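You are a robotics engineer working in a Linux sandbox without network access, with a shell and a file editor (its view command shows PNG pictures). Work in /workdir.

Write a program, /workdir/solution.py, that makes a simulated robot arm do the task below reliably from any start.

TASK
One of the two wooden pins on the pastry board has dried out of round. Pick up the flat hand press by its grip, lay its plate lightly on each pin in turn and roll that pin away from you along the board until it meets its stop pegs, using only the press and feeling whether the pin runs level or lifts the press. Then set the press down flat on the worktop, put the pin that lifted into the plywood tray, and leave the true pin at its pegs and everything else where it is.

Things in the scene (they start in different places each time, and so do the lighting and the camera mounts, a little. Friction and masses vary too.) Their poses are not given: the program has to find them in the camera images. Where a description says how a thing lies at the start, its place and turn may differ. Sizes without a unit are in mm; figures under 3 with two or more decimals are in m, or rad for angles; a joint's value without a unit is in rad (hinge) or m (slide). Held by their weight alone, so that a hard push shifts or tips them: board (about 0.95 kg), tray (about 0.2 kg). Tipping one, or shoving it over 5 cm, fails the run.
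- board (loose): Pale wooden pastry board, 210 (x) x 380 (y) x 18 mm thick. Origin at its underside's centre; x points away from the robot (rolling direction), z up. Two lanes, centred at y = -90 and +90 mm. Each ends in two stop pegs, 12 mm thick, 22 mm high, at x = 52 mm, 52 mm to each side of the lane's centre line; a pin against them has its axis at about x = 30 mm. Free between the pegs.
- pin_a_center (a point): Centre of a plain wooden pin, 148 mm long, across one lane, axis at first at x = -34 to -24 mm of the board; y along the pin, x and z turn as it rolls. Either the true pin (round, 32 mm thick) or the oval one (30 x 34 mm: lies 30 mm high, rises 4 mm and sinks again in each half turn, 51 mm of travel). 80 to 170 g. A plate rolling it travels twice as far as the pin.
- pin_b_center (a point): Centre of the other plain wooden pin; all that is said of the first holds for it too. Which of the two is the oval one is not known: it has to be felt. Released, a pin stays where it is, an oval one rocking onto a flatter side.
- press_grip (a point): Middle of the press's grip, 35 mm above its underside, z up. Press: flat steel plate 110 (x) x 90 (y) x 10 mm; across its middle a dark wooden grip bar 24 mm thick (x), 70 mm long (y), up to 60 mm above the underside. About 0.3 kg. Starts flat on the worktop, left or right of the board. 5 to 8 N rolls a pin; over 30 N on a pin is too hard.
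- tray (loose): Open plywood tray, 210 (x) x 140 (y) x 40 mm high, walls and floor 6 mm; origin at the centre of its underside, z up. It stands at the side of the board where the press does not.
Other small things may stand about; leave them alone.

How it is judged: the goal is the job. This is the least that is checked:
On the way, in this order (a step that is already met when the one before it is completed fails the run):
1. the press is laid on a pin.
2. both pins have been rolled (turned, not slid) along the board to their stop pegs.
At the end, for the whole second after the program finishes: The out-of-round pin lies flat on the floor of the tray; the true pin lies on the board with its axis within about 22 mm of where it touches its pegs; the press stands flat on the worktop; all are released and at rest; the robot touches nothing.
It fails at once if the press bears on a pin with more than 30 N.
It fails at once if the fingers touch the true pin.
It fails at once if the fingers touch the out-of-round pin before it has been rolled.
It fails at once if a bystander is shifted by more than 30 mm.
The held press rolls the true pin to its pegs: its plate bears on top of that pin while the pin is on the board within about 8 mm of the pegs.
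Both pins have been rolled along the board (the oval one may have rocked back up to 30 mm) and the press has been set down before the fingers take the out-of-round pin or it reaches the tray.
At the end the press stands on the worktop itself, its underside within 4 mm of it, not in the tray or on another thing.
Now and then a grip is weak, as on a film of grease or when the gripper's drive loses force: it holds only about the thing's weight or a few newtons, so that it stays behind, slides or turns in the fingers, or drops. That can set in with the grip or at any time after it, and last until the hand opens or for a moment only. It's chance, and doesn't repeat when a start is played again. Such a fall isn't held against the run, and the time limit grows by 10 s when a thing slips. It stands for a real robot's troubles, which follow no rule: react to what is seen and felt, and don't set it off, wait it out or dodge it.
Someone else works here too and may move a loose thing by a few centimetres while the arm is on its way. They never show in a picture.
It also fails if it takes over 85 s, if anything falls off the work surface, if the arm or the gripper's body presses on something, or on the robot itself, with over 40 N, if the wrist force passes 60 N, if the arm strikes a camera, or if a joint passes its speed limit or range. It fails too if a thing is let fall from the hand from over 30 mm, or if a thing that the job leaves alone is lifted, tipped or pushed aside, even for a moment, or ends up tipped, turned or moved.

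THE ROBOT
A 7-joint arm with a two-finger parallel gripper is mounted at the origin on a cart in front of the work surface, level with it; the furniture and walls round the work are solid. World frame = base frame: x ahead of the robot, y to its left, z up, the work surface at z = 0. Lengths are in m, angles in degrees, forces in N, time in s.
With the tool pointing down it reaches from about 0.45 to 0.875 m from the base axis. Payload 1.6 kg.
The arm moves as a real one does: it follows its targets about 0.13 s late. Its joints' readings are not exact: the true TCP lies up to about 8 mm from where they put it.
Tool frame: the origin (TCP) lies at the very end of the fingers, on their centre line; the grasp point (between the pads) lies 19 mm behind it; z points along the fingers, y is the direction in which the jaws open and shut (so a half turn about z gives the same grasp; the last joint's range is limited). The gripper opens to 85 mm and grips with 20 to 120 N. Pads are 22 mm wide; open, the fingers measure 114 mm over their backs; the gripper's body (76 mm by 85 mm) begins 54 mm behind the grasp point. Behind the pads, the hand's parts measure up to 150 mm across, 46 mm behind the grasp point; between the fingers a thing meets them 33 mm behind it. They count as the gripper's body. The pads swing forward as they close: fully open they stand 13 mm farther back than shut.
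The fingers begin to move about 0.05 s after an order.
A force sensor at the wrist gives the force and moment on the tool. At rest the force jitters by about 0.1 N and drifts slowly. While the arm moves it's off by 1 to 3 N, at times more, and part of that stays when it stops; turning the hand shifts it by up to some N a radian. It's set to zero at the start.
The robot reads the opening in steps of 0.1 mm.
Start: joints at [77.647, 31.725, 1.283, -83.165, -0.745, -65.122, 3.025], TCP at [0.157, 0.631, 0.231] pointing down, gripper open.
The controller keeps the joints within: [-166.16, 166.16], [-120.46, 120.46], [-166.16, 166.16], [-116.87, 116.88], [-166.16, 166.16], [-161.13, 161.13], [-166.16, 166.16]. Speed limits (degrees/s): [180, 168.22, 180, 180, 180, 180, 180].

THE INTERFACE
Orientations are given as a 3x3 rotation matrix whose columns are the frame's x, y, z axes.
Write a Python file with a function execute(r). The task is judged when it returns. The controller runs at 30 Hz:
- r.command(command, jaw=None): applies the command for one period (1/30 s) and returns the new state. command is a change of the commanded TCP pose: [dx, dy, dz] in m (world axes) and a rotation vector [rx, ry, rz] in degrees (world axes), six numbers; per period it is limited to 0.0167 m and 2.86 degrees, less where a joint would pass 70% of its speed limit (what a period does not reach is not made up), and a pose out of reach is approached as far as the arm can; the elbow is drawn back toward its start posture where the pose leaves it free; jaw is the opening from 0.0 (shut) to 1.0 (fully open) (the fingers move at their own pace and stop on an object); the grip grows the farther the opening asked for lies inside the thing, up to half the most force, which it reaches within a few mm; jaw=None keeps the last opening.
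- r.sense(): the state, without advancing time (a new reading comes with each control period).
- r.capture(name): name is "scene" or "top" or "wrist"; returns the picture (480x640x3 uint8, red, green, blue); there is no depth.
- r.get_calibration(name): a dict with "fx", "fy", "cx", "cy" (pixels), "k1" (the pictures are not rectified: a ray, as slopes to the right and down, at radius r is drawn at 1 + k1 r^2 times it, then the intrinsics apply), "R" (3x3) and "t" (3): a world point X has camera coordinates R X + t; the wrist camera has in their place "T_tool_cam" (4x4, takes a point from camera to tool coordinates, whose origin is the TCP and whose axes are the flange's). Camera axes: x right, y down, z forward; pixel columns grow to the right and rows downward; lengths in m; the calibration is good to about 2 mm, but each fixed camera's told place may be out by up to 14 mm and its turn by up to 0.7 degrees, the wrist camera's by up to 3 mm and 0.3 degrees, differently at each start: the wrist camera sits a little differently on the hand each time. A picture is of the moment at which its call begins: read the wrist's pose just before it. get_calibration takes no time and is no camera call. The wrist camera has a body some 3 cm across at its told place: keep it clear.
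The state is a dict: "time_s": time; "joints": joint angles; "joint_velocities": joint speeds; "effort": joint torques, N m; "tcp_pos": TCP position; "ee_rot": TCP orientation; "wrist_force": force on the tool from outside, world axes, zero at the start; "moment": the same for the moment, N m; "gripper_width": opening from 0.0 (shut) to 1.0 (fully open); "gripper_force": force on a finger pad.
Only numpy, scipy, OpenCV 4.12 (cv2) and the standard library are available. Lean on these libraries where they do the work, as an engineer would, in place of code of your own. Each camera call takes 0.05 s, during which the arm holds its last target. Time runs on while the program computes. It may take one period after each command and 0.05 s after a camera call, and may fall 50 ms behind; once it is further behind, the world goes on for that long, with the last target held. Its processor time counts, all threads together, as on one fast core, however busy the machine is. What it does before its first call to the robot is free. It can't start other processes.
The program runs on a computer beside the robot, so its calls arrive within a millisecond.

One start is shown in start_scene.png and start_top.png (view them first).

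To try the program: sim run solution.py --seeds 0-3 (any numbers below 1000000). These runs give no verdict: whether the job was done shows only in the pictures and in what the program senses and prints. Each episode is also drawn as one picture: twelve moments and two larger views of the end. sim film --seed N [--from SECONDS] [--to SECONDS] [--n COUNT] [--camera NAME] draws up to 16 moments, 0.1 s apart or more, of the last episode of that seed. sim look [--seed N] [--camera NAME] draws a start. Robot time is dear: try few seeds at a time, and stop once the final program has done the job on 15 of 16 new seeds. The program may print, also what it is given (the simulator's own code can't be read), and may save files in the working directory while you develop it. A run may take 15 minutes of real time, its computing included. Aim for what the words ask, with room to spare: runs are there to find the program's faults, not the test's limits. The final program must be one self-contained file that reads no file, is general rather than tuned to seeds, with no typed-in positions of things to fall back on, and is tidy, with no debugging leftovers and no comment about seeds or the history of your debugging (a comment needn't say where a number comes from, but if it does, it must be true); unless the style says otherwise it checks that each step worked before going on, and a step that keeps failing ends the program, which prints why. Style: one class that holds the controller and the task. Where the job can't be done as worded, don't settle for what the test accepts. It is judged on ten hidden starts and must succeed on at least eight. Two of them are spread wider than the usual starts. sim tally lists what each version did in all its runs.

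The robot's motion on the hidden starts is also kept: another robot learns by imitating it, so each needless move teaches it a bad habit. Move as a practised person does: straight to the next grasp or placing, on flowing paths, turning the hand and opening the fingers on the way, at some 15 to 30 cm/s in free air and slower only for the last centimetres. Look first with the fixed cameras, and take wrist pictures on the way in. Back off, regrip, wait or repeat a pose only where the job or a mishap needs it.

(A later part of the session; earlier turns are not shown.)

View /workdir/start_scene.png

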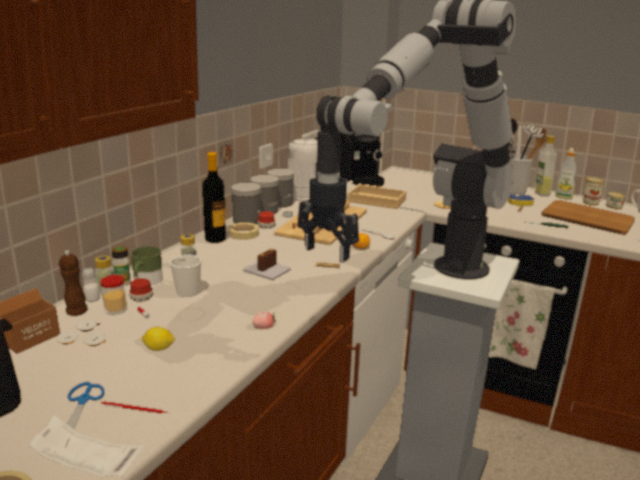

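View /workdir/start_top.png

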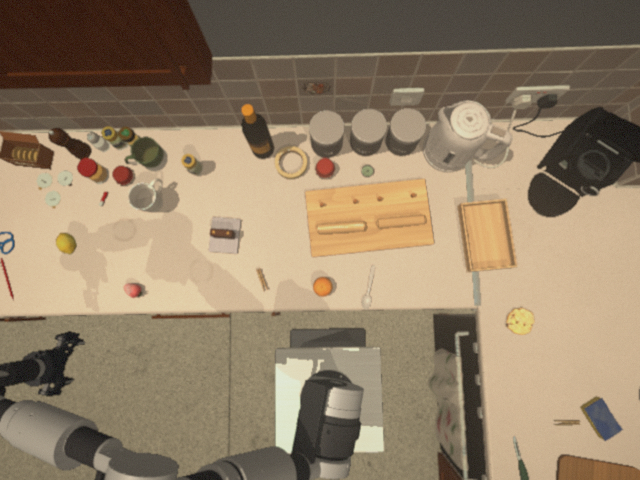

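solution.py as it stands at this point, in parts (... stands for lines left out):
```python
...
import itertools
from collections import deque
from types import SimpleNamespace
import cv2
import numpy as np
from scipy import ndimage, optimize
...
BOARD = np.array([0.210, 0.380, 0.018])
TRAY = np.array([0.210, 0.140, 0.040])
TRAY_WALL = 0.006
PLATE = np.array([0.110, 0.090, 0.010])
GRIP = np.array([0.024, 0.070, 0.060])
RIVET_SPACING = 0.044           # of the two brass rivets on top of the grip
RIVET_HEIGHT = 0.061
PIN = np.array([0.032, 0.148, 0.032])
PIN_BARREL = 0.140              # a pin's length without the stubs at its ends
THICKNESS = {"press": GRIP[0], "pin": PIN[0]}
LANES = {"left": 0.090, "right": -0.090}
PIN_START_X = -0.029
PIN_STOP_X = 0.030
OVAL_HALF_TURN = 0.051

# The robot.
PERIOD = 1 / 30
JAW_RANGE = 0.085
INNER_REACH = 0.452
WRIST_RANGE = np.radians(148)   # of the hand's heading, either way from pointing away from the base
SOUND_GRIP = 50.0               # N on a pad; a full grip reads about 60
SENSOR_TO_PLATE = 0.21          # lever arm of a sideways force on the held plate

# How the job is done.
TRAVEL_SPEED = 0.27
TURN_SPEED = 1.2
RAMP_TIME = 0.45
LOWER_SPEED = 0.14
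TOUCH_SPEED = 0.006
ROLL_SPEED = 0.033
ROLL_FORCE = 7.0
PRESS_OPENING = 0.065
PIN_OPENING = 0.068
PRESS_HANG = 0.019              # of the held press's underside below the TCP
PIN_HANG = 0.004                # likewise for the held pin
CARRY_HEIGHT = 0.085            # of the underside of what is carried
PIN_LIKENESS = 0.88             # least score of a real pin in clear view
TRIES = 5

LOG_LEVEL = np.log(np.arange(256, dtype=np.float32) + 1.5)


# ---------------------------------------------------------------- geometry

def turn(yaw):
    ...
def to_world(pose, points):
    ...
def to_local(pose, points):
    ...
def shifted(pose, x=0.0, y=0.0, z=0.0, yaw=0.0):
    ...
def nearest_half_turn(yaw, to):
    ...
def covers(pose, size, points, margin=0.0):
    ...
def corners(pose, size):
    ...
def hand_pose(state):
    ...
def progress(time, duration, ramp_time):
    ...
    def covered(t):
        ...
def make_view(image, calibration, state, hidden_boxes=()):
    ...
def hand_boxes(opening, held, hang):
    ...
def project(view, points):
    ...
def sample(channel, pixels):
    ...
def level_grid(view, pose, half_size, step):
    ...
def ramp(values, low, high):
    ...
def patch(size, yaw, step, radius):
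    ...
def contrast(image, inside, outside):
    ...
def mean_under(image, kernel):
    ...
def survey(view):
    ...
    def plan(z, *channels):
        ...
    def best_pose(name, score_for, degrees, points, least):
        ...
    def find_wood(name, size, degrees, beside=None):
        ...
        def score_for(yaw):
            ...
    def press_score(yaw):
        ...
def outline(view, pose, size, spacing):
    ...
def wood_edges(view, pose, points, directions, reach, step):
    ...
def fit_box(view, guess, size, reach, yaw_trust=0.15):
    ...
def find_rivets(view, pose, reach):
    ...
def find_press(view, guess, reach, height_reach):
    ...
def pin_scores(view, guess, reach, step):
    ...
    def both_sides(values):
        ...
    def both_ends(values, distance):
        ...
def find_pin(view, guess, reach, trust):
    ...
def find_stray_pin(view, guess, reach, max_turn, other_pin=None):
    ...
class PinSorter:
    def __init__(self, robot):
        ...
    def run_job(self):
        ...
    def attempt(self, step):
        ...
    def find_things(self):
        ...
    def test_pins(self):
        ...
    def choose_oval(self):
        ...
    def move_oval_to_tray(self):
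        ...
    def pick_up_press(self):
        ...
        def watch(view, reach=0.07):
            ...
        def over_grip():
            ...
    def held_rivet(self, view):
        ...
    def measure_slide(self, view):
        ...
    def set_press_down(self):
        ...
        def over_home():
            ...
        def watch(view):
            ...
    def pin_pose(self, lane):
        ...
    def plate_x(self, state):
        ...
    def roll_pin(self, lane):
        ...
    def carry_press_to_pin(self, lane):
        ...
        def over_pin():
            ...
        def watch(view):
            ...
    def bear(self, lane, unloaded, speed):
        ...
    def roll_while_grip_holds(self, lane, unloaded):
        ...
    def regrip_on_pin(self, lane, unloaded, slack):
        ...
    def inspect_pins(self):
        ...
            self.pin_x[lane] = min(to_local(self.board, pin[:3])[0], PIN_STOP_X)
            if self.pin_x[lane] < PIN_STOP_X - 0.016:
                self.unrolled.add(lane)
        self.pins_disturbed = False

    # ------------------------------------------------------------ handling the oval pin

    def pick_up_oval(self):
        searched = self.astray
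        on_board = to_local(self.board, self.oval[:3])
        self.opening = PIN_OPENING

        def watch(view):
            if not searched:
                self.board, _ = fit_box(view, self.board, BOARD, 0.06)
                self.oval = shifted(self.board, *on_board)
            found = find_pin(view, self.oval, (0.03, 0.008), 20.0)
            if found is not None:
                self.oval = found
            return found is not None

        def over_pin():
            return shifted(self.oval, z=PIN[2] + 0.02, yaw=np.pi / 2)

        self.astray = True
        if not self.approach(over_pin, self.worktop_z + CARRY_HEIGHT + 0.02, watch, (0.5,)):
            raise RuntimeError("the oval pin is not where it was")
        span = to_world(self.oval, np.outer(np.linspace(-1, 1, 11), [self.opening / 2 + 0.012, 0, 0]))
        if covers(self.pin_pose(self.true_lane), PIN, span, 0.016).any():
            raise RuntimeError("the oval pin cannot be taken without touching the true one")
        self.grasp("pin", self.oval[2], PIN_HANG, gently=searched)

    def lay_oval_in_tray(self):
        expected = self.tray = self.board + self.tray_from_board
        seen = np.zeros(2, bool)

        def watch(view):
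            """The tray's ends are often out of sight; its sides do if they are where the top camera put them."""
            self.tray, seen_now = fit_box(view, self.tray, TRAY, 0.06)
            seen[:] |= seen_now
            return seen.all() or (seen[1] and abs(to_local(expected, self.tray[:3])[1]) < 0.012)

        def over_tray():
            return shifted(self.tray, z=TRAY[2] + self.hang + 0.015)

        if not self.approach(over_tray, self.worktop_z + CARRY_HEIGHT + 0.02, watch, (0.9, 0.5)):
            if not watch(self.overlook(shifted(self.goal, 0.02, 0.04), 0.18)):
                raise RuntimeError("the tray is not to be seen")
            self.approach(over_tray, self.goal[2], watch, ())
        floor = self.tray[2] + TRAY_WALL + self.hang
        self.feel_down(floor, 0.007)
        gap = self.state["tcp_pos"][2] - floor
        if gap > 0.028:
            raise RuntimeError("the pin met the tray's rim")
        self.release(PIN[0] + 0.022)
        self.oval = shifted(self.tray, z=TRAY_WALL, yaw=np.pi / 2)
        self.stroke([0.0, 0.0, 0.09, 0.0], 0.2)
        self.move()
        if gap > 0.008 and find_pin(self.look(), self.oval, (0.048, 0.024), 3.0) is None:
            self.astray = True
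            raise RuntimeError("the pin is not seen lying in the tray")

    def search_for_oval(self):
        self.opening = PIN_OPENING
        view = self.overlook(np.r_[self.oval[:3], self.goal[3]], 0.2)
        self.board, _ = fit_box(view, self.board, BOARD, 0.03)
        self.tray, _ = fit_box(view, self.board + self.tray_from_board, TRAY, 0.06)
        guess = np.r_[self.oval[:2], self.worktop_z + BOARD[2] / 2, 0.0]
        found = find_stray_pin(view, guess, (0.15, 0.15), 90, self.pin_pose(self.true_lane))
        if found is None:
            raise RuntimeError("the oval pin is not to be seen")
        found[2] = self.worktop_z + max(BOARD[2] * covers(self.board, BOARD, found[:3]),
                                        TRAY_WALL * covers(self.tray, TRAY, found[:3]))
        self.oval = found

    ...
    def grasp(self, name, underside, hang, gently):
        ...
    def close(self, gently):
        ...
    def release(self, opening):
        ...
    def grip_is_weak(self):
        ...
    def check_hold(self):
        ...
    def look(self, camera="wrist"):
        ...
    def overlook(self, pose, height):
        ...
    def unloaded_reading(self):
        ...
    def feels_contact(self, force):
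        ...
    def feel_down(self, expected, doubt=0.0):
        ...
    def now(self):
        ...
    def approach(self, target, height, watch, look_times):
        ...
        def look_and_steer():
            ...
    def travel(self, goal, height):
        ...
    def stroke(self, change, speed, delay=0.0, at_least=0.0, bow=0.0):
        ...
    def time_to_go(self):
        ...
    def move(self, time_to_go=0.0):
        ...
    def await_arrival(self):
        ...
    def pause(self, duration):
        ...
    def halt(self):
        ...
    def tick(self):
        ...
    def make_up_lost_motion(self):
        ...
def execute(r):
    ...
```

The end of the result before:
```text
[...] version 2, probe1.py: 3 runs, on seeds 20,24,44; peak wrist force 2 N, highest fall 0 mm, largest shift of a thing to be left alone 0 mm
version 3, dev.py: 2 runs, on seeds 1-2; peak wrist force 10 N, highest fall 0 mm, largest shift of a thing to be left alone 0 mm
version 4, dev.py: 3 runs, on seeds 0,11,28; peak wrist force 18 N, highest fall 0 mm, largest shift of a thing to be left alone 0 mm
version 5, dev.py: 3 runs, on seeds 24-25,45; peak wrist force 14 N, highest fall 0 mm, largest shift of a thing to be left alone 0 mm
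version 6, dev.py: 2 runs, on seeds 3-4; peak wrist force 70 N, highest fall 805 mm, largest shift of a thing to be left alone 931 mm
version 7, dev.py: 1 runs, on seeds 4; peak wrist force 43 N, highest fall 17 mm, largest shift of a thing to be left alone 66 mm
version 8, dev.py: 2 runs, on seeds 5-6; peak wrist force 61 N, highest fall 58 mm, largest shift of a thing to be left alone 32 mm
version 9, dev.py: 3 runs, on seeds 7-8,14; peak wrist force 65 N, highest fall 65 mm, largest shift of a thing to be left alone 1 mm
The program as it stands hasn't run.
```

```bash
cd /workdir && sed -n 320,665p solution.py
```

```bash
cd /workdir && sed -n 325,400p tmp_sol.py; cat t13.py; cat t11.py; cat fault1.py fA.py fB.py fC.py; ls data
```

```text
            return np.append(middle - [0, 0, RIVET_HEIGHT], nearest_half_turn(yaw, guess[3]))
    return None


def pin_scores(view, guess, reach, step):
    """How much each point within reach (across, along) of a guess looks like a pin's centre.

    A pin lies along its y axis and shows two straight sides, which stop at its two ends.
    """
    axis = shifted(guess, z=PIN[2] / 2)
    across, along, half_length, stub = (round(length / step) for length in (0.024, 0.1, PIN_BARREL / 2, 0.016))
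    pixels, points = level_grid(view, axis, np.add(reach, (across * step, along * step)), step)
    light = sample(view.light + view.blind, pixels)
    sides, ends = (np.sqrt(ramp(np.abs(ndimage.uniform_filter1d(
        np.nan_to_num(np.gradient(light, step, axis=k)), round(0.007 / step), axis=1 - k)), 10, 120)) for k in (0, 1))
    sides, ends = cv2.dilate(sides, np.ones((3, 1))), cv2.dilate(ends, np.ones((1, 3)))
    eye = to_local(axis, view.eye)
    radius = round(PIN[0] / 2 * np.hypot(1, eye[0] / eye[2]) / step)

    def both_sides(values):
        return np.sqrt(np.abs(np.roll(values, radius, 0) * np.roll(values, -radius, 0)))

    def both_ends(values, distance):
        return (np.roll(values, distance, 1) + np.roll(values, -distance, 1)) / 2

    barrel = (2 * half_length - 1, 1)
    in_sight = np.maximum(cv2.blur(np.isfinite(light).astype(np.float32), barrel), 0.25)
    scores = (both_sides(cv2.blur(sides, barrel) / in_sight)
              + 0.6 * both_ends(cv2.blur(ends, (1, 2 * radius - 3)), half_length)
              - 0.5 * both_ends(both_sides(cv2.blur(sides, (stub, 1))), half_length + stub))
    inner = np.s_[across:-across, along:-along]
    return scores[inner], points[inner]


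def find_pin(view, guess, reach, trust):
    """Pose of the pin that lies along a guess; a match loses `trust` per m that it is off the guess."""
    scores, points = pin_scores(view, guess, reach, 0.001)
    merit = scores - trust * np.linalg.norm(points[..., :2] - guess[:2], axis=-1)
    best = np.unravel_index(merit.argmax(), merit.shape)
    return np.r_[points[best][:2], guess[2:]] if scores[best] > PIN_LIKENESS else None


def find_stray_pin(view, guess, reach, max_turn, other_pin=None):
    """Pose of a pin that may have been knocked away from a guess and turned, and is not the other pin."""
    best_score, best_pose = PIN_LIKENESS, None
    for yaw in np.radians(np.arange(-max_turn, max_turn, 3)):
        scores, points = pin_scores(view, shifted(guess, yaw=yaw), reach, 0.002)
        if other_pin is not None:
            scores[covers(other_pin, PIN, points, 0.01)] = 0
        if scores.max() > best_score:
            best_score = scores.max()
            best_pose = np.r_[points.reshape(-1, 3)[scores.argmax(), :2], guess[2], guess[3] + yaw]
    return best_pose


# ---------------------------------------------------------------- the controller and the task

class PinSorter:
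    def __init__(self, robot):
        self.robot = robot
        self.state = robot.sense()
        self.recent = deque([self.state], maxlen=14)
        self.goal = hand_pose(self.state)       # where the hand will be when all strokes have ended
        self.strokes = []
        self.sent = deque([self.goal.copy() for _ in range(5)], maxlen=5)
        self.opening = JAW_RANGE

        self.held = None                        # "press", "pin" or None
        self.hang = 0.0                         # of the held thing's underside below the TCP
        self.rivet_in_hand = None
        self.mind_grip_until = 0.0              # up to this time a weak grip stops the carrying
        self.loose = False                      # the held thing has slid, or may sit aslant
        self.astray = False                     # the thing to be picked up has to be searched for

        self.board = self.tray = self.press = self.press_home = self.tray_from_board = None
        self.worktop_z = 0.0                    # as the arm's joints put it
        self.pin_x = dict.fromkeys(LANES, PIN_START_X)
        self.unrolled = set(LANES)
        self.pins_disturbed = False
        self.lifting = dict.fromkeys(LANES, 0.0)    # above zero for a pin that lifts the press
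        self.oval = self.true_lane = None

    # ------------------------------------------------------------ the job

    def run_job(self):
        try:
            self.attempt(self.find_things)
            self.attempt(self.test_pins)
            self.choose_oval()
            self.attempt(self.move_oval_to_tray)
            print("Done.")
        except RuntimeError as failure:
            print(f"Giving up: {failure}.")

    def attempt(self, step):
        for tries_left in reversed(range(TRIES)):
            try:
                return step()
            except RuntimeError as mishap:
                self.halt()
                if not tries_left:
                    raise RuntimeError(f"{step.__name__} keeps failing: {mishap}") from mishap
                print(f"{self.now:.1f} s: {mishap}; trying again.")

    def find_things(self):
        self.board, self.tray, self.press = survey(self.look("top"))
        self.tray_from_board = self.tray - self.board

    def test_pins(self):
        """Roll both pins with the press, the farther one first, and put the press back.

        After a mishap the press is put back early, the pins are looked at, and it is taken anew.
        """
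        while self.unrolled or self.held or self.astray or self.pins_disturbed:
            if self.held and self.unrolled and not (self.loose or self.pins_disturbed):
                press_side = to_local(self.board, self.press_home[:3])[1]
                self.roll_pin(min(self.unrolled, key=lambda lane: LANES[lane] * press_side))
            elif self.held:
                self.set_press_down()
            elif self.pins_disturbed and not self.astray:
                self.inspect_pins()
            else:
                self.pick_up_press()

    def choose_oval(self):
        self.true_lane, lane = sorted(LANES, key=self.lifting.get)
        if self.lifting[lane] - self.lifting[self.true_lane] < 0.0007:
            raise RuntimeError("the two pins felt alike")
        self.pin_x[lane] = PIN_START_X + OVAL_HALF_TURN
        self.oval = self.pin_pose(lane)
        print(f"The {lane} pin is out of round.")

    def move_oval_to_tray(self):
        if self.held and self.loose:
            self.feel_down(self.oval[2] + self.hang, 0.012)
            self.release(PIN_OPENING)
        if not self.held:
            if self.astray:
                self.search_for_oval()
                if covers(self.tray, TRAY, corners(self.oval, PIN * [0.5, 1, 1]), -0.002).all():
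                    return
            self.pick_up_oval()
        self.lay_oval_in_tray()

    # ------------------------------------------------------------ handling the press

    def pick_up_press(self):
        searching = self.astray
        self.opening = PRESS_OPENING

        def watch(view, reach=0.07):
            found = find_press(view, self.press, reach, 0.05 if searching else 0.02)
            if found is not None:
                self.press = found
            return found is not None

        def over_grip():
            return shifted(self.press, z=GRIP[2] + (0.04 if searching else 0.015), yaw=np.pi / 2)

        if searching and not watch(self.overlook(over_grip(), 0.16), 0.14):
            raise RuntimeError("the press is not to be seen")
        self.astray = True
        if not self.approach(over_grip, self.goal[2], watch, (0.95, 0.5)):
            raise RuntimeError("the press is not where it was")
        if self.press_home is None:
            self.press_home = self.press.copy()
            self.worktop_z = self.board[2] = self.press[2]
        aslant = searching and abs(self.press[2] - self.worktop_z) > 0.007
        self.grasp("press", self.press[2], PRESS_HANG, gently=aslant)
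        self.loose = aslant
        self.rivet_in_hand = self.held_rivet(self.look())

    def held_rivet(self, view):
        """The held press's nearer rivet in the hand's frame, as it appears if the press has not slid."""
        spots = find_rivets(view, shifted(view.hand, RIVET_SPACING / 2, 0.0, RIVET_HEIGHT - self.hang), 0.022)
        return max(to_local(view.hand, spots[:2]), key=lambda spot: spot[0]) if spots else None

    def measure_slide(self, view):
        """How far the press has newly slid down in the fingers, from its rivet's shift; `hang` follows."""
        rivet = self.held_rivet(view)
        if rivet is None or self.rivet_in_hand is None:
            return 0.0
        eye = to_local(view.hand, view.eye)
        slide = (eye[2] - rivet[2]) * (rivet[0] - self.rivet_in_hand[0]) / (eye[0] - self.rivet_in_hand[0])
        if abs(slide) < 0.002:
            return 0.0
        self.hang = np.clip(self.hang + slide, PLATE[2], GRIP[2])
        return slide

    def set_press_down(self):
        """Put the press back where it stood, or as near to that as the board now allows."""
        away = 0.005 * np.sign(to_local(self.board, self.press_home[:3])[1]) * turn(self.board[3])[:, 1]
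        while covers(self.board, BOARD, corners(self.press_home, PLATE), 0.005).any():
            self.press_home[:3] += away

        def over_home():
            return shifted(self.press_home, z=self.hang + 0.04, yaw=np.pi / 2)

        def watch(view):
            if abs(self.measure_slide(view)) > 0.003:
                self.loose = True
            return True

        self.mind_grip_until = 0.0
        if np.linalg.norm(self.goal[:2] - self.press_home[:2]) > 0.008:
            self.approach(over_home, self.worktop_z + CARRY_HEIGHT + self.hang, watch, (0.5,))
        self.feel_down(self.worktop_z + self.hang, 0.025 * self.loose)
        gap = self.state["tcp_pos"][2] - self.hang - self.worktop_z
        self.astray = gap > 0.005 and not self.loose
        self.release(PRESS_OPENING)
        self.press = self.press_home.copy()
        if self.astray:
            raise RuntimeError(f"the press met something {1000 * gap:.0f} mm above the worktop")

    # ------------------------------------------------------------ rolling

    def pin_pose(self, lane):
        return shifted(self.board, self.pin_x[lane], LANES[lane], BOARD[2])

    def plate_x(self, state):
        return to_local(self.board, state["tcp_pos"])[0]

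    def roll_pin(self, lane):
        """Lay the press on a pin and roll it to its pegs, with a new grip on the way if the press slides."""
        self.carry_press_to_pin(lane)
        self.pins_disturbed = True              # until the roll has ended well
        unloaded = self.feel_down(self.worktop_z + BOARD[2] + PIN[2] + self.hang)
        for slack in (0.009, 0.014, None):
            if self.roll_while_grip_holds(lane, unloaded):
                break
            if slack is None:
                raise RuntimeError("the press keeps sliding in the fingers")
            self.regrip_on_pin(lane, unloaded, slack)
        self.pins_disturbed = False

    def carry_press_to_pin(self, lane):
        """Bring the front half of the plate over a pin, so that its middle passes the pin half way."""
        clear = self.worktop_z + BOARD[2] + PIN[2] + 0.018

        def over_pin():
            lead = np.clip((PIN_STOP_X - self.pin_x[lane]) / 2, 0.0, 0.04)
            pose = shifted(self.board, self.pin_x[lane] - lead, LANES[lane], 0.0, np.pi / 2)
            while np.linalg.norm(pose[:2]) < INNER_REACH and to_local(self.board, pose[:3])[0] < self.pin_x[lane]:
                pose[:3] += 0.001 * turn(self.board[3])[:, 0]
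            pose[2] = clear + self.hang
            return pose

        def watch(view):
            if abs(self.measure_slide(view)) > 0.003:
                self.loose = True
                self.pins_disturbed = bool(covers(self.board, BOARD, view.hand[:3], 0.05))
                raise RuntimeError("the press has slid in the fingers")
            self.board, seen = fit_box(view, self.board, BOARD, 0.06)
            return seen[0]

        self.mind_grip_until = np.inf
        if covers(self.board, BOARD, self.goal[:3]):
            in_sight = self.approach(over_pin, clear + self.hang, watch, (0.6,))
        else:
            in_sight = self.approach(over_pin, self.worktop_z + CARRY_HEIGHT + self.hang, watch, (1.2, 0.55))
        if not in_sight:
            raise RuntimeError("the board's edge is not in sight")

    def bear(self, lane, unloaded, speed):
        """One period of pressing on a pin while moving along the board; returns the load and the drag.

        The drag is the share of the load that resists the plate and is not explained by the slope
        that the plate is climbing: next to nothing while the pin rolls, friction once it is stopped.
        The load is corrected mainly on the move, because at rest the arm's joints stick.
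        """
        ahead, left = turn(self.board[3]).T[:2]
        before = self.recent[-4]
        advance = self.plate_x(self.state) - self.plate_x(before)
        slope = np.clip((self.state["tcp_pos"][2] - before["tcp_pos"][2]) / max(advance, 0.002), -0.15, 0.15)
        load = self.state["wrist_force"][2] - unloaded.force
        lever = (self.state["moment"] - unloaded.moment) @ left / max(load, 3.0)
        drag = (lever - self.plate_x(self.state) + self.pin_x[lane]) / SENSOR_TO_PLATE - slope
        pace = min(abs(advance) / (3 * PERIOD) / ROLL_SPEED, 1.0)
        climb = (0.0001 + 0.0005 * pace) * (load - ROLL_FORCE) + 0.5 * slope * pace * max(speed, 0.0)
        self.goal[:3] += (speed * ahead + [0.0, 0.0, np.clip(climb, -0.01, 0.015)]) * PERIOD
        self.tick()
        self.pin_x[lane] += (self.plate_x(self.state) - self.plate_x(self.recent[-2])) / 2
        return load, drag

    def roll_while_grip_holds(self, lane, unloaded):
        """Roll under a steady load until the pegs are felt or the plate ends, noting how the press rises.

        Returns False, noting nothing, once the hand's height no longer tells the plate's.
        """
        heights, start_x = [self.state["tcp_pos"][2]], self.plate_x(self.state)
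        speed = dragged = overhang = 0.0
        while dragged < 0.007 and self.pin_x[lane] < PIN_STOP_X + 0.009 and overhang < 0.049:
            if self.grip_is_weak() or heights[-1] < heights[0] - 0.002:
                return False
            speed = min(speed + 0.1 * PERIOD, ROLL_SPEED)
            _, drag = self.bear(lane, unloaded, speed)
            heights.append(self.state["tcp_pos"][2])
            stopped = drag > 0.1 and self.pin_x[lane] > PIN_STOP_X - 0.012
            dragged = dragged + speed * PERIOD if stopped else 0.0
            overhang = self.plate_x(self.state) - min(self.pin_x[lane], PIN_STOP_X)

        lift, travel = np.ptp(heights), self.plate_x(self.state) - start_x
        self.lifting[lane] += lift - 0.025 * min(travel, 2 * OVAL_HALF_TURN)
        print(f"The {lane} pin lifted the press by {1000 * lift:.1f} mm over {1000 * travel:.0f} mm.")
        if dragged < 0.003 and self.pin_x[lane] < PIN_STOP_X + 0.006:
            self.pin_x[lane] = min(self.pin_x[lane], PIN_STOP_X - 0.005)
        else:
            self.pin_x[lane] = PIN_STOP_X
            self.unrolled.remove(lane)
        return True

    def regrip_on_pin(self, lane, unloaded, slack):
        """Roll the pin under the middle of the plate, and take a new grip while it carries the press."""
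        print(f"{self.now:.1f} s: the press slides in the fingers; taking a new grip.")
        lowest = self.worktop_z + BOARD[2] + PIN[2] + PLATE[2] - 0.009
        deadline, speed, self.loose = self.now + 4.0, 0.0, True
        while True:
            ahead = self.pin_x[lane] - self.plate_x(self.state)
            speed += np.clip(np.clip(8 * ahead, -ROLL_SPEED, ROLL_SPEED) - speed, -0.005, 0.005)
            load, drag = self.bear(lane, unloaded, speed)
            if abs(ahead) < 0.002 and load > 2.0 and abs(drag) < 0.12:
                break
            if self.now > deadline or self.state["tcp_pos"][2] < lowest:
                raise RuntimeError("the press does not balance on the pin")
        self.opening = GRIP[0] + slack
        self.goal[2] += 0.001
        self.pause(0.27)
        self.close(gently=True)
        self.measure_slide(self.look())
        self.loose = False

    def inspect_pins(self):
        """See where the pins lie after a mishap; one that is short of its pegs has to be rolled again."""
        view = self.overlook(shifted(self.board, -0.02), 0.2)
        self.board, _ = fit_box(view, self.board, BOARD, 0.06)
        for lane, lane_y in LANES.items():
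            pin = find_stray_pin(view, shifted(self.board, -0.02, lane_y, BOARD[2]), (0.07, 0.04), 45)
            if pin is None:
                raise RuntimeError(f"the {lane} pin is not to be seen in its lane")
            self.pin_x[lane] = min(to_local(self.board, pin[:3])[0], PIN_STOP_X)
            if self.pin_x[lane] < PIN_STOP_X - 0.016:
                self.unrolled.add(lane)
        self.pins_disturbed = False

    # ------------------------------------------------------------ handling the oval pin
```

```text

def pin_scores(view, guess, reach, step):
    """How much each point within reach (across, along) of a guess looks like a pin's centre.

    A pin lies along its y axis.  It shows two straight sides, which stop at its two ends, and is
    shaded round: darker towards the sides than along the middle.
    """
    def cells(length):
        return round(length / step)

    def both(values, distance, axis):
        return np.roll(values, cells(distance), axis), np.roll(values, -cells(distance), axis)

    def along(values, length):
        return cv2.blur(values, (cells(length) | 1, 1))

    axis = shifted(guess, z=PIN[2] / 2)
    border = (0.024, 0.1)
    pixels, points = level_grid(view, axis, np.add(reach, border), step)
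    light = sample(view.light + view.blind, pixels)
    eye = to_local(axis, view.eye)
    radius = PIN[0] / 2 * np.hypot(1, eye[0] / eye[2])

    rise_across, rise_along = (np.nan_to_num(rise) for rise in np.gradient(light, step))
    sides = np.abs(along(rise_across, 0.015)) - 0.7 * along(np.abs(rise_along), 0.015) * 0.5
    ends = np.abs(cv2.blur(rise_along, (1, cells(0.009) | 1)))
    sides = cv2.dilate(np.sqrt(ramp(sides, 8, 100)), np.ones((3, 1)))
    ends = cv2.dilate(np.sqrt(ramp(ends, 10, 120)), np.ones((1, 3)))
    strips = ndimage.uniform_filter1d(np.nan_to_num(light), 3, axis=0) + 0 * light
    dome = sum(both(strips, 0.3 * radius, 0)) / 2 - sum(both(strips, 0.75 * radius, 0)) / 2
    rounded = ramp(dome, 0.0, 0.1) * ramp(-dome, -0.6, -0.4)

    def pair(values):
        return np.sqrt(np.abs(np.multiply(*both(values, radius, 0))))

    in_sight = np.maximum(along(np.isfinite(light).astype(np.float32), PIN_BARREL), 0.5)
    scores = ((pair(along(sides, PIN_BARREL)) + 0.5 * along(rounded, PIN_BARREL)) / in_sight
              + 0.25 * sum(both(cv2.blur(ends, (1, cells(0.027) | 1)), PIN_BARREL / 2, 1))
              - 0.25 * sum(both(pair(along(sides, 0.016)), PIN_BARREL / 2 + 0.016, 1)))
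    inner = np.s_[cells(border[0]):-cells(border[0]), cells(border[1]):-cells(border[1])]
    return scores[inner], points[inner]


def find_pin(view, guess, reach, trust):
    """Pose of the pin that lies along a guess; a match loses `trust` per m that it is off the guess."""
    scores, points = pin_scores(view, guess, reach, 0.001)
    merit = scores - trust * np.linalg.norm(points[..., :2] - guess[:2], axis=-1)
    best = np.unravel_index(merit.argmax(), merit.shape)
    return np.r_[points[best][:2], guess[2:]] if scores[best] > PIN_LIKENESS else None


def find_stray_pin(view, guess, reach, max_turn, other_pin=None):
    """Pose of a pin that may have been knocked away from a guess and turned, and is not the other pin."""
    step = 0.002
    worktop = np.percentile(view.yellowness[(view.light > np.log(60)) & (view.blind == 0)][::17], 15)
    wood = ramp(view.yellowness + view.blind, worktop + 0.1, worktop + 0.2)
    best_score, best_pose = STRAY_PIN_LIKENESS, None
    for yaw in np.radians(np.arange(-max_turn, max_turn, 3)):
        turned = shifted(guess, yaw=yaw)
        scores, points = pin_scores(view, turned, reach, step)
        if other_pin is not None:
            scores[covers(other_pin, PIN, points, 0.01)] = 0
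        for _ in range(3):
            row, column = np.unravel_index(scores.argmax(), scores.shape)
            pose = np.append(points[row, column], turned[3])
            wooden = np.nan_to_num(sample(wood, level_grid(view, pose, (0.012, 0.06), 0.004)[0])).mean() > 0.7
            if wooden and scores[row, column] > best_score:
                best_score, best_pose = scores[row, column], shifted(pose, z=-PIN[2] / 2)
            scores[covers(pose, PIN, points)] = 0
    if DEBUG: print('   score',best_score)
    return best_pose


# ---------------------------------------------------------------- the controller and the task

class PinSorter:
from tmp_sol import *
from t10 import draw
import pickle,glob,time
ims=[]
for f in sorted(glob.glob('data/[efg]_*')):
    d=pickle.load(open(f,'rb'))
    for k,name,a,out in d['calls']:
        if name!='find_stray_pin': continue
        n,s,im=d['pics'][k]; v=make_view(im,d['cal']['wrist'],s,hand_boxes(s['gripper_width']*.085,None,0)); t=time.process_time()
        print(f,k,end=''); p=find_stray_pin(v,a[0],(.2,.2),90,a[-1]); print('      ',round(time.process_time()-t,2)); im=im[...,::-1].copy()
        if p is not None: draw(im,v,p,(.032,.14),.016,(255,0,255))
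        ims.append(cv2.resize(im,None,fx=.62,fy=.62,interpolation=3))
while len(ims)%4: ims.append(ims[0]*0)
cv2.imwrite('m.png',np.vstack([np.hstack(ims[i:i+4]) for i in range(0,len(ims),4)]))
import sys,glob,pickle,importlib
import solution as S
from solution import *
cv2.setNumThreads(1); np.set_printoptions(precision=3,suppress=True,linewidth=200)
# empty-hand pictures of the board: best score near each real pin, and best score anywhere else in the lanes
def cases():
    for f in sorted(glob.glob('data/[bcg-z]_*')+glob.glob('data/a_*')+glob.glob('data/p1*')):
        d=pickle.load(open(f,'rb')); top=d['top'] if 'top' in d else d['pics'][0][2]
        b=survey(make_view(top,d['cal']['top'],d['pics'][0][1]))[0]
        for k,(n,s,im) in enumerate(d['pics']):
            if n=='top' or s['gripper_force']>3 or not covers(b,BOARD,s['tcp_pos'],0.0) or s['tcp_pos'][2]>.16: continue
            v=make_view(im,d['cal']['wrist'],s,hand_boxes(s['gripper_width']*.085,None,0))
            B,seen=fit_box(v,b,BOARD,.06)
            if not seen[0]: continue
            lane=np.sign(to_local(B,s['tcp_pos'])[1])*.09
            yield f,k,im,d['cal']['wrist'],s,B,lane,(-.029 if 'p1' in f else .024)
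C=list(cases()); pickle.dump(C,open('pincases.pkl','wb')); print(len(C))

# each start gets its own injected fault, keyed by the top camera's calibration
_st = {}
def _fault(s, jaw):
    st = s.r.sense(); t = st['time_s']; w = st['gripper_width'] * 85; p = st['tcp_pos']
    what = 'press' if st['gripper_force'] > 50 and w < 26 else 'pin' if st['gripper_force'] > 50 and 31 < w < 35 else None
    if what and what not in _st: _st[what] = (t, p.copy())
    if what and what + 'x' not in _st and _TRIG[what](t - _st[what][0], p, _st[what][1], st):
        _st[what + 'x'] = t; _st['until'] = t + 0.3; _st['jaw'] = (w + 3) / 85; print('INJECT drop', what, round(t, 2), p)
    return _st['jaw'] if t < _st.get('until', 0) else jaw

# each start gets its own injected fault, keyed by the top camera's calibration
_st = {}
def _fault(s, jaw):
    st = s.r.sense(); t = st['time_s']; w = st['gripper_width'] * 85; p = st['tcp_pos']
    what = 'press' if st['gripper_force'] > 50 and w < 26 else 'pin' if st['gripper_force'] > 50 else None
    if what and what not in _st: _st[what] = (t, p.copy())
    if what and what + 'x' not in _st and _TRIG[what](t - _st[what][0], p, _st[what][1], st):
        _st[what + 'x'] = t; _st['until'] = t + 0.2; _st['jaw'] = (w + 3) / 85; print('INJECT drop', what, round(t, 2), p)
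    return _st['jaw'] if t < _st.get('until', 0) else jaw
# press falls on the way over the near pin; pin falls halfway to the tray
_TRIG = dict(press=lambda dt, p, p0, st: np.linalg.norm(p[:2]-p0[:2]) > 0.26, pin=lambda dt, p, p0, st: np.linalg.norm(p[:2]-p0[:2]) > 0.13)

# each start gets its own injected fault, keyed by the top camera's calibration
_st = {}
def _fault(s, jaw):
    st = s.r.sense(); t = st['time_s']; w = st['gripper_width'] * 85; p = st['tcp_pos']
    what = 'press' if st['gripper_force'] > 50 and w < 26 else 'pin' if st['gripper_force'] > 50 else None
    if what and what not in _st: _st[what] = (t, p.copy())
    if what and what + 'x' not in _st and _TRIG[what](t - _st[what][0], p, _st[what][1], st):
        _st[what + 'x'] = t; _st['until'] = t + 0.2; _st['jaw'] = (w + 3) / 85; print('INJECT drop', what, round(t, 2), p)
    return _st['jaw'] if t < _st.get('until', 0) else jaw
# press falls as it is lifted off the first rolled pin; pin falls on the way to the tray
def _p(dt, p, p0, st):
    if st['moment'][1] > 0.45 and p[2] > 0.05 and p[2] < 0.08 and st['wrist_force'][2] > 2 and p[0] > 0.54: _st['peg'] = 1
    return _st.get('peg') and p[2] > 0.079
_TRIG = dict(press=_p, pin=lambda dt, p, p0, st: np.linalg.norm(p[:2]-p0[:2]) > 0.06)

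# each start gets its own injected fault, keyed by the top camera's calibration
_st = {}
def _fault(s, jaw):
    st = s.r.sense(); t = st['time_s']; w = st['gripper_width'] * 85; p = st['tcp_pos']
    what = 'press' if st['gripper_force'] > 50 and w < 26 else 'pin' if st['gripper_force'] > 50 and 31 < w < 35 else None
    if what and what not in _st: _st[what] = (t, p.copy())
    if what and what + 'x' not in _st and _TRIG[what](t - _st[what][0], p, _st[what][1], st):
        _st[what + 'x'] = t; _st['until'] = t + 0.3; _st['jaw'] = (w + 3) / 85; print('INJECT drop', what, round(t, 2), p)
    return _st['jaw'] if t < _st.get('until', 0) else jaw
# the pin falls on its way to the tray
_TRIG = dict(press=lambda *a: False, pin=lambda dt, p, p0, st: np.linalg.norm(p[:2]-p0[:2]) > 0.15)
a_790036.pkl
a_807453.pkl
b_022364.pkl
b_628476.pkl
b_873747.pkl
c_335119.pkl
c_642840.pkl
c_768196.pkl
d_220031.pkl
e_220031.pkl
f_251797.pkl
f_989330.pkl
g_592762.pkl
g_639989.pkl
g_775698.pkl
p0_70669.pkl
p0_76604.pkl
p1_344_363.pkl
p1_396_308.pkl
p1_500_-336.pkl
```

```bash
cd /workdir && cp solution.py solution_v9.py && python3 - <<'EOF'
s=open('solution.py').read()
a=s.index('def pin_scores('); b=s.index('def find_pin(')
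s=s[:a]+'''def pin_scores(view, guess, reach, step):
    """How much each point within reach (across, along) of a guess looks like a pin's centre.

    A pin lies along its y axis.  It shows two straight sides, which stop at its two ends, and is
    shaded round: darker towards the sides than along the middle.
    """
    def cells(length):
        return round(length / step)

    def either_way(values, distance, axis):
        return np.roll(values, cells(distance), axis), np.roll(values, -cells(distance), axis)

    def mean_along(values, length):
        return cv2.blur(values, (cells(length) | 1, 1))

    def mean_across(values, length):
        return cv2.blur(values, (1, cells(length) | 1))

    def on_both_sides(values):
        return np.sqrt(np.abs(np.multiply(*either_way(values, radius, 0))))

    middle, border = shifted(guess, z=PIN[2] / 2), (0.024, 0.1)
    eye = to_local(middle, view.eye)
    radius = PIN[0] / 2 * np.hypot(1, eye[0] / eye[2])
    pixels, points = level_grid(view, middle, np.add(reach, border), step)
    light = sample(view.light + view.blind, pixels)
    visible = np.isfinite(light)

    rise_across, rise_along = (np.nan_to_num(rise) for rise in np.gradient(light, step))
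    sides = np.abs(mean_along(rise_across, 0.015)) - 0.35 * mean_along(np.abs(rise_along), 0.015)
    sides = cv2.dilate(np.sqrt(ramp(sides, 8, 100)), np.ones((3, 1)))
    ends = cv2.dilate(np.sqrt(ramp(np.abs(mean_across(rise_along, 0.009)), 10, 120)), np.ones((1, 3)))
    strips = np.where(visible, mean_across(np.nan_to_num(light), 3 * step), np.nan)
    dome = (sum(either_way(strips, 0.3 * radius, 0)) - sum(either_way(strips, 0.75 * radius, 0))) / 2
    rounded = ramp(dome, 0.0, 0.1) * ramp(-dome, -0.6, -0.4)

    barrel = on_both_sides(mean_along(sides, PIN_BARREL)) + 0.5 * mean_along(rounded, PIN_BARREL)
    barrel /= np.maximum(mean_along(visible.astype(np.float32), PIN_BARREL), 0.5)
    has_ends = sum(either_way(mean_across(ends, 0.027), PIN_BARREL / 2, 1))
    runs_on = sum(either_way(on_both_sides(mean_along(sides, 0.016)), PIN_BARREL / 2 + 0.016, 1))
    inner = tuple(slice(cells(width), -cells(width)) for width in border)
    return (barrel + 0.25 * (has_ends - runs_on))[inner], points[inner]


'''+s[b:]
a=s.index('def find_stray_pin('); b=s.index('# ---------------------------------------------------------------- the controller')
s=s[:a]+'''def find_stray_pin(view, guess, reach, max_turn, other_pin=None):
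    """Pose of a pin that may have been knocked away from a guess and turned, and is not the other pin."""
    worktop = np.percentile(view.yellowness[(view.light > np.log(60)) & (view.blind == 0)][::17], 15)
    wood = ramp(view.yellowness + view.blind, worktop + 0.1, worktop + 0.2)
    best_score, best_pose = STRAY_PIN_LIKENESS, None
    for yaw in np.radians(np.arange(-max_turn, max_turn, 3)):
        turned = shifted(guess, yaw=yaw)
        scores, points = pin_scores(view, turned, reach, 0.002)
        if other_pin is not None:
            scores[covers(other_pin, PIN, points, 0.014)] = 0
        while scores.max() > best_score:
            peak = np.unravel_index(scores.argmax(), scores.shape)
            pose = np.append(points[peak], turned[3])
            if np.nan_to_num(sample(wood, level_grid(view, pose, (0.012, 0.06), 0.004)[0])).mean() > 0.7:
                best_score, best_pose = scores[peak], shifted(pose, z=-PIN[2] / 2)
            scores[covers(pose, PIN, points)] = 0
    return best_pose


'''+s[b:]
s=s.replace('''PIN_LIKENESS = 0.88             # least score of a real pin in clear view
''','''PIN_LIKENESS = 1.0              # least score of a pin that lies where it is expected
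STRAY_PIN_LIKENESS = 1.3        # and of one that lies anywhere else
''')
s=s.replace('INNER_REACH = 0.452','INNER_REACH = 0.446')
s=s.replace('''            if self.astray:
                self.search_for_oval()
                if covers(self.tray, TRAY, corners(self.oval, PIN * [0.5, 1, 1]), -0.002).all():
                    return
            self.pick_up_oval()
''','''            pin = self.search_for_oval() if self.astray else self.oval
            if covers(self.tray, TRAY, corners(pin, PIN * [0.5, 1, 1]), -0.002).all():
                return
            self.pick_up_oval(pin)
''')
a=s.index('    def pick_up_oval('); b=s.index('    def lay_oval_in_tray(')
s=s[:a]+'''    def pick_up_oval(self, pin):
        searched = self.astray
        on_board = to_local(self.board, pin[:3])
        self.opening = PIN_OPENING

        def watch(view):
            if not searched:
                self.board, _ = fit_box(view, self.board, BOARD, 0.06)
                pin[:] = shifted(self.board, *on_board)
            found = find_pin(view, pin, (0.03, 0.008), 20.0)
            if found is not None:
                pin[:] = found
            return found is not None

        def over_pin():
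            return shifted(pin, z=PIN[2] + 0.02, yaw=np.pi / 2)

        self.astray = True
        if not self.approach(over_pin, self.worktop_z + CARRY_HEIGHT + 0.02, watch, (0.5,)):
            raise RuntimeError("the oval pin is not where it was")
        span = to_world(pin, np.outer(np.linspace(-1, 1, 11), [self.opening / 2 + 0.012, 0, 0]))
        if covers(self.pin_pose(self.true_lane), PIN, span, 0.016).any():
            raise RuntimeError("the oval pin cannot be taken without touching the true one")
        self.grasp("pin", pin[2], PIN_HANG, gently=searched)
        self.oval = pin

'''+s[b:]
s=s.replace('''    def search_for_oval(self):
        self.opening''','''    def search_for_oval(self):
        """Pose of the oval pin, from a wide view of the place where it was last known to be."""
        self.opening''')
s=s.replace("guess, (0.15, 0.15), 90,","guess, (0.2, 0.2), 90,")
s=s.replace('''                                        TRAY_WALL * covers(self.tray, TRAY, found[:3]))
        self.oval = found
''','''                                        TRAY_WALL * covers(self.tray, TRAY, found[:3]))
        return found
''')
open('solution.py','w').write(s)
EOF
sed -i 's/from tmp_sol/from solution/' t13.py; cat t12b.py; python3 t13.py; python3 -m pyflakes solution.py 2>/dev/null; awk 'length>120{print FILENAME": "FNR": "length}' solution.py
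```

```text
import pickle,sys
from tmp_sol import *
from t10 import draw
C=pickle.load(open('pincases.pkl','rb')); tiles=[]; R=[]
for f,k,im,cal,s,B,lane,x in C:
    v=make_view(im,cal,s,hand_boxes(s['gripper_width']*.085,None,0)); g=shifted(B,0,lane,.018)
    sc,pts=pin_scores(v,g,(.075,.008),.001); L=to_local(B,pts); near=np.abs(L[...,0]-x)<.009; far=np.abs(L[...,0]-x)>.016; none=np.abs(L[...,0]-x)>.045
    i=np.unravel_index(np.where(near,sc,-9).argmax(),sc.shape); R.append([sc[i],sc[far].max(),sc[none].max()])
    j=np.unravel_index(sc.argmax(),sc.shape)
    im=im[...,::-1].copy(); draw(im,v,np.r_[pts[j][:2],g[2:]],(.032,.14),.016,(255,0,255))
    px,_=level_grid(v,shifted(g,z=.016),(.08,.11),.001); t=cv2.remap(im,px,None,1); cv2.putText(t,'%.2f %.2f %.2f'%tuple(R[-1]),(2,12),0,.45,(255,0,0),1); tiles.append(t)
R=np.array(R); print('true min/med',R[:,0].min(),np.median(R[:,0]),'margin sorted',np.sort(R[:,0]-R[:,1]).round(2),'none max',np.sort(R[:,2])[-5:])
while len(tiles)%8: tiles.append(tiles[0]*0)
cv2.imwrite('m.png',np.vstack([np.hstack(tiles[i:i+8]) for i in range(0,len(tiles),8)]))
data/e_220031.pkl 33       0.89
data/f_251797.pkl 19       1.01
data/f_251797.pkl 21       0.99
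data/f_251797.pkl 23       0.99
data/f_251797.pkl 25       1.01
data/g_592762.pkl 11       0.92
data/g_639989.pkl 9       0.87
data/g_639989.pkl 12       0.89
data/g_639989.pkl 15       0.76
data/g_639989.pkl 18       0.62
data/g_775698.pkl 9       0.85
solution.py: 287: 121
```

View /workdir/m.png

```bash
cd /workdir && sed -e 's/from tmp_sol/from solution/' -e "s/'m.png'/'m2.png'/" t12b.py > t12c.py && python3 t12c.py
```

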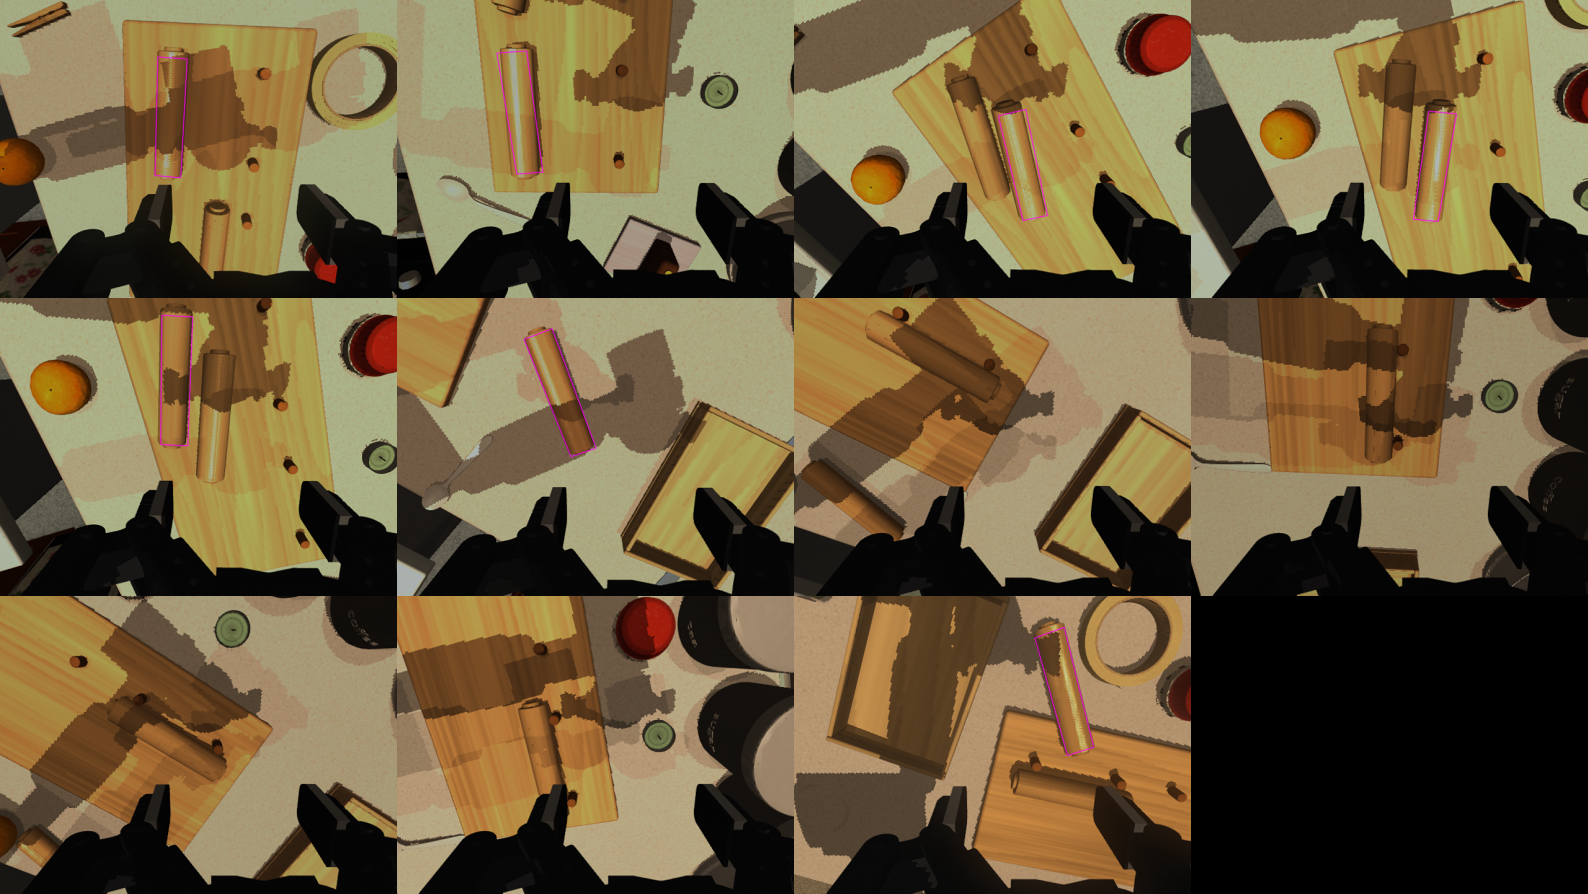

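```text
true min/med 0.20123309 1.6041492 margin sorted [-0.72 -0.51 -0.25 -0.04  0.07  0.1   0.15  0.28  0.35  0.37  0.37  0.37  0.37  0.4   0.41  0.42  0.42  0.42  0.44  0.45  0.45  0.45  0.46  0.46  0.48  0.48
  0.49  0.49  0.49  0.5   0.55  0.56  0.56  0.57  0.58  0.58  0.63  0.65  0.73  0.73  0.74  0.81  0.84  1.09] none max [0.9911 1.0295 1.0334 1.2787 1.3354]
```

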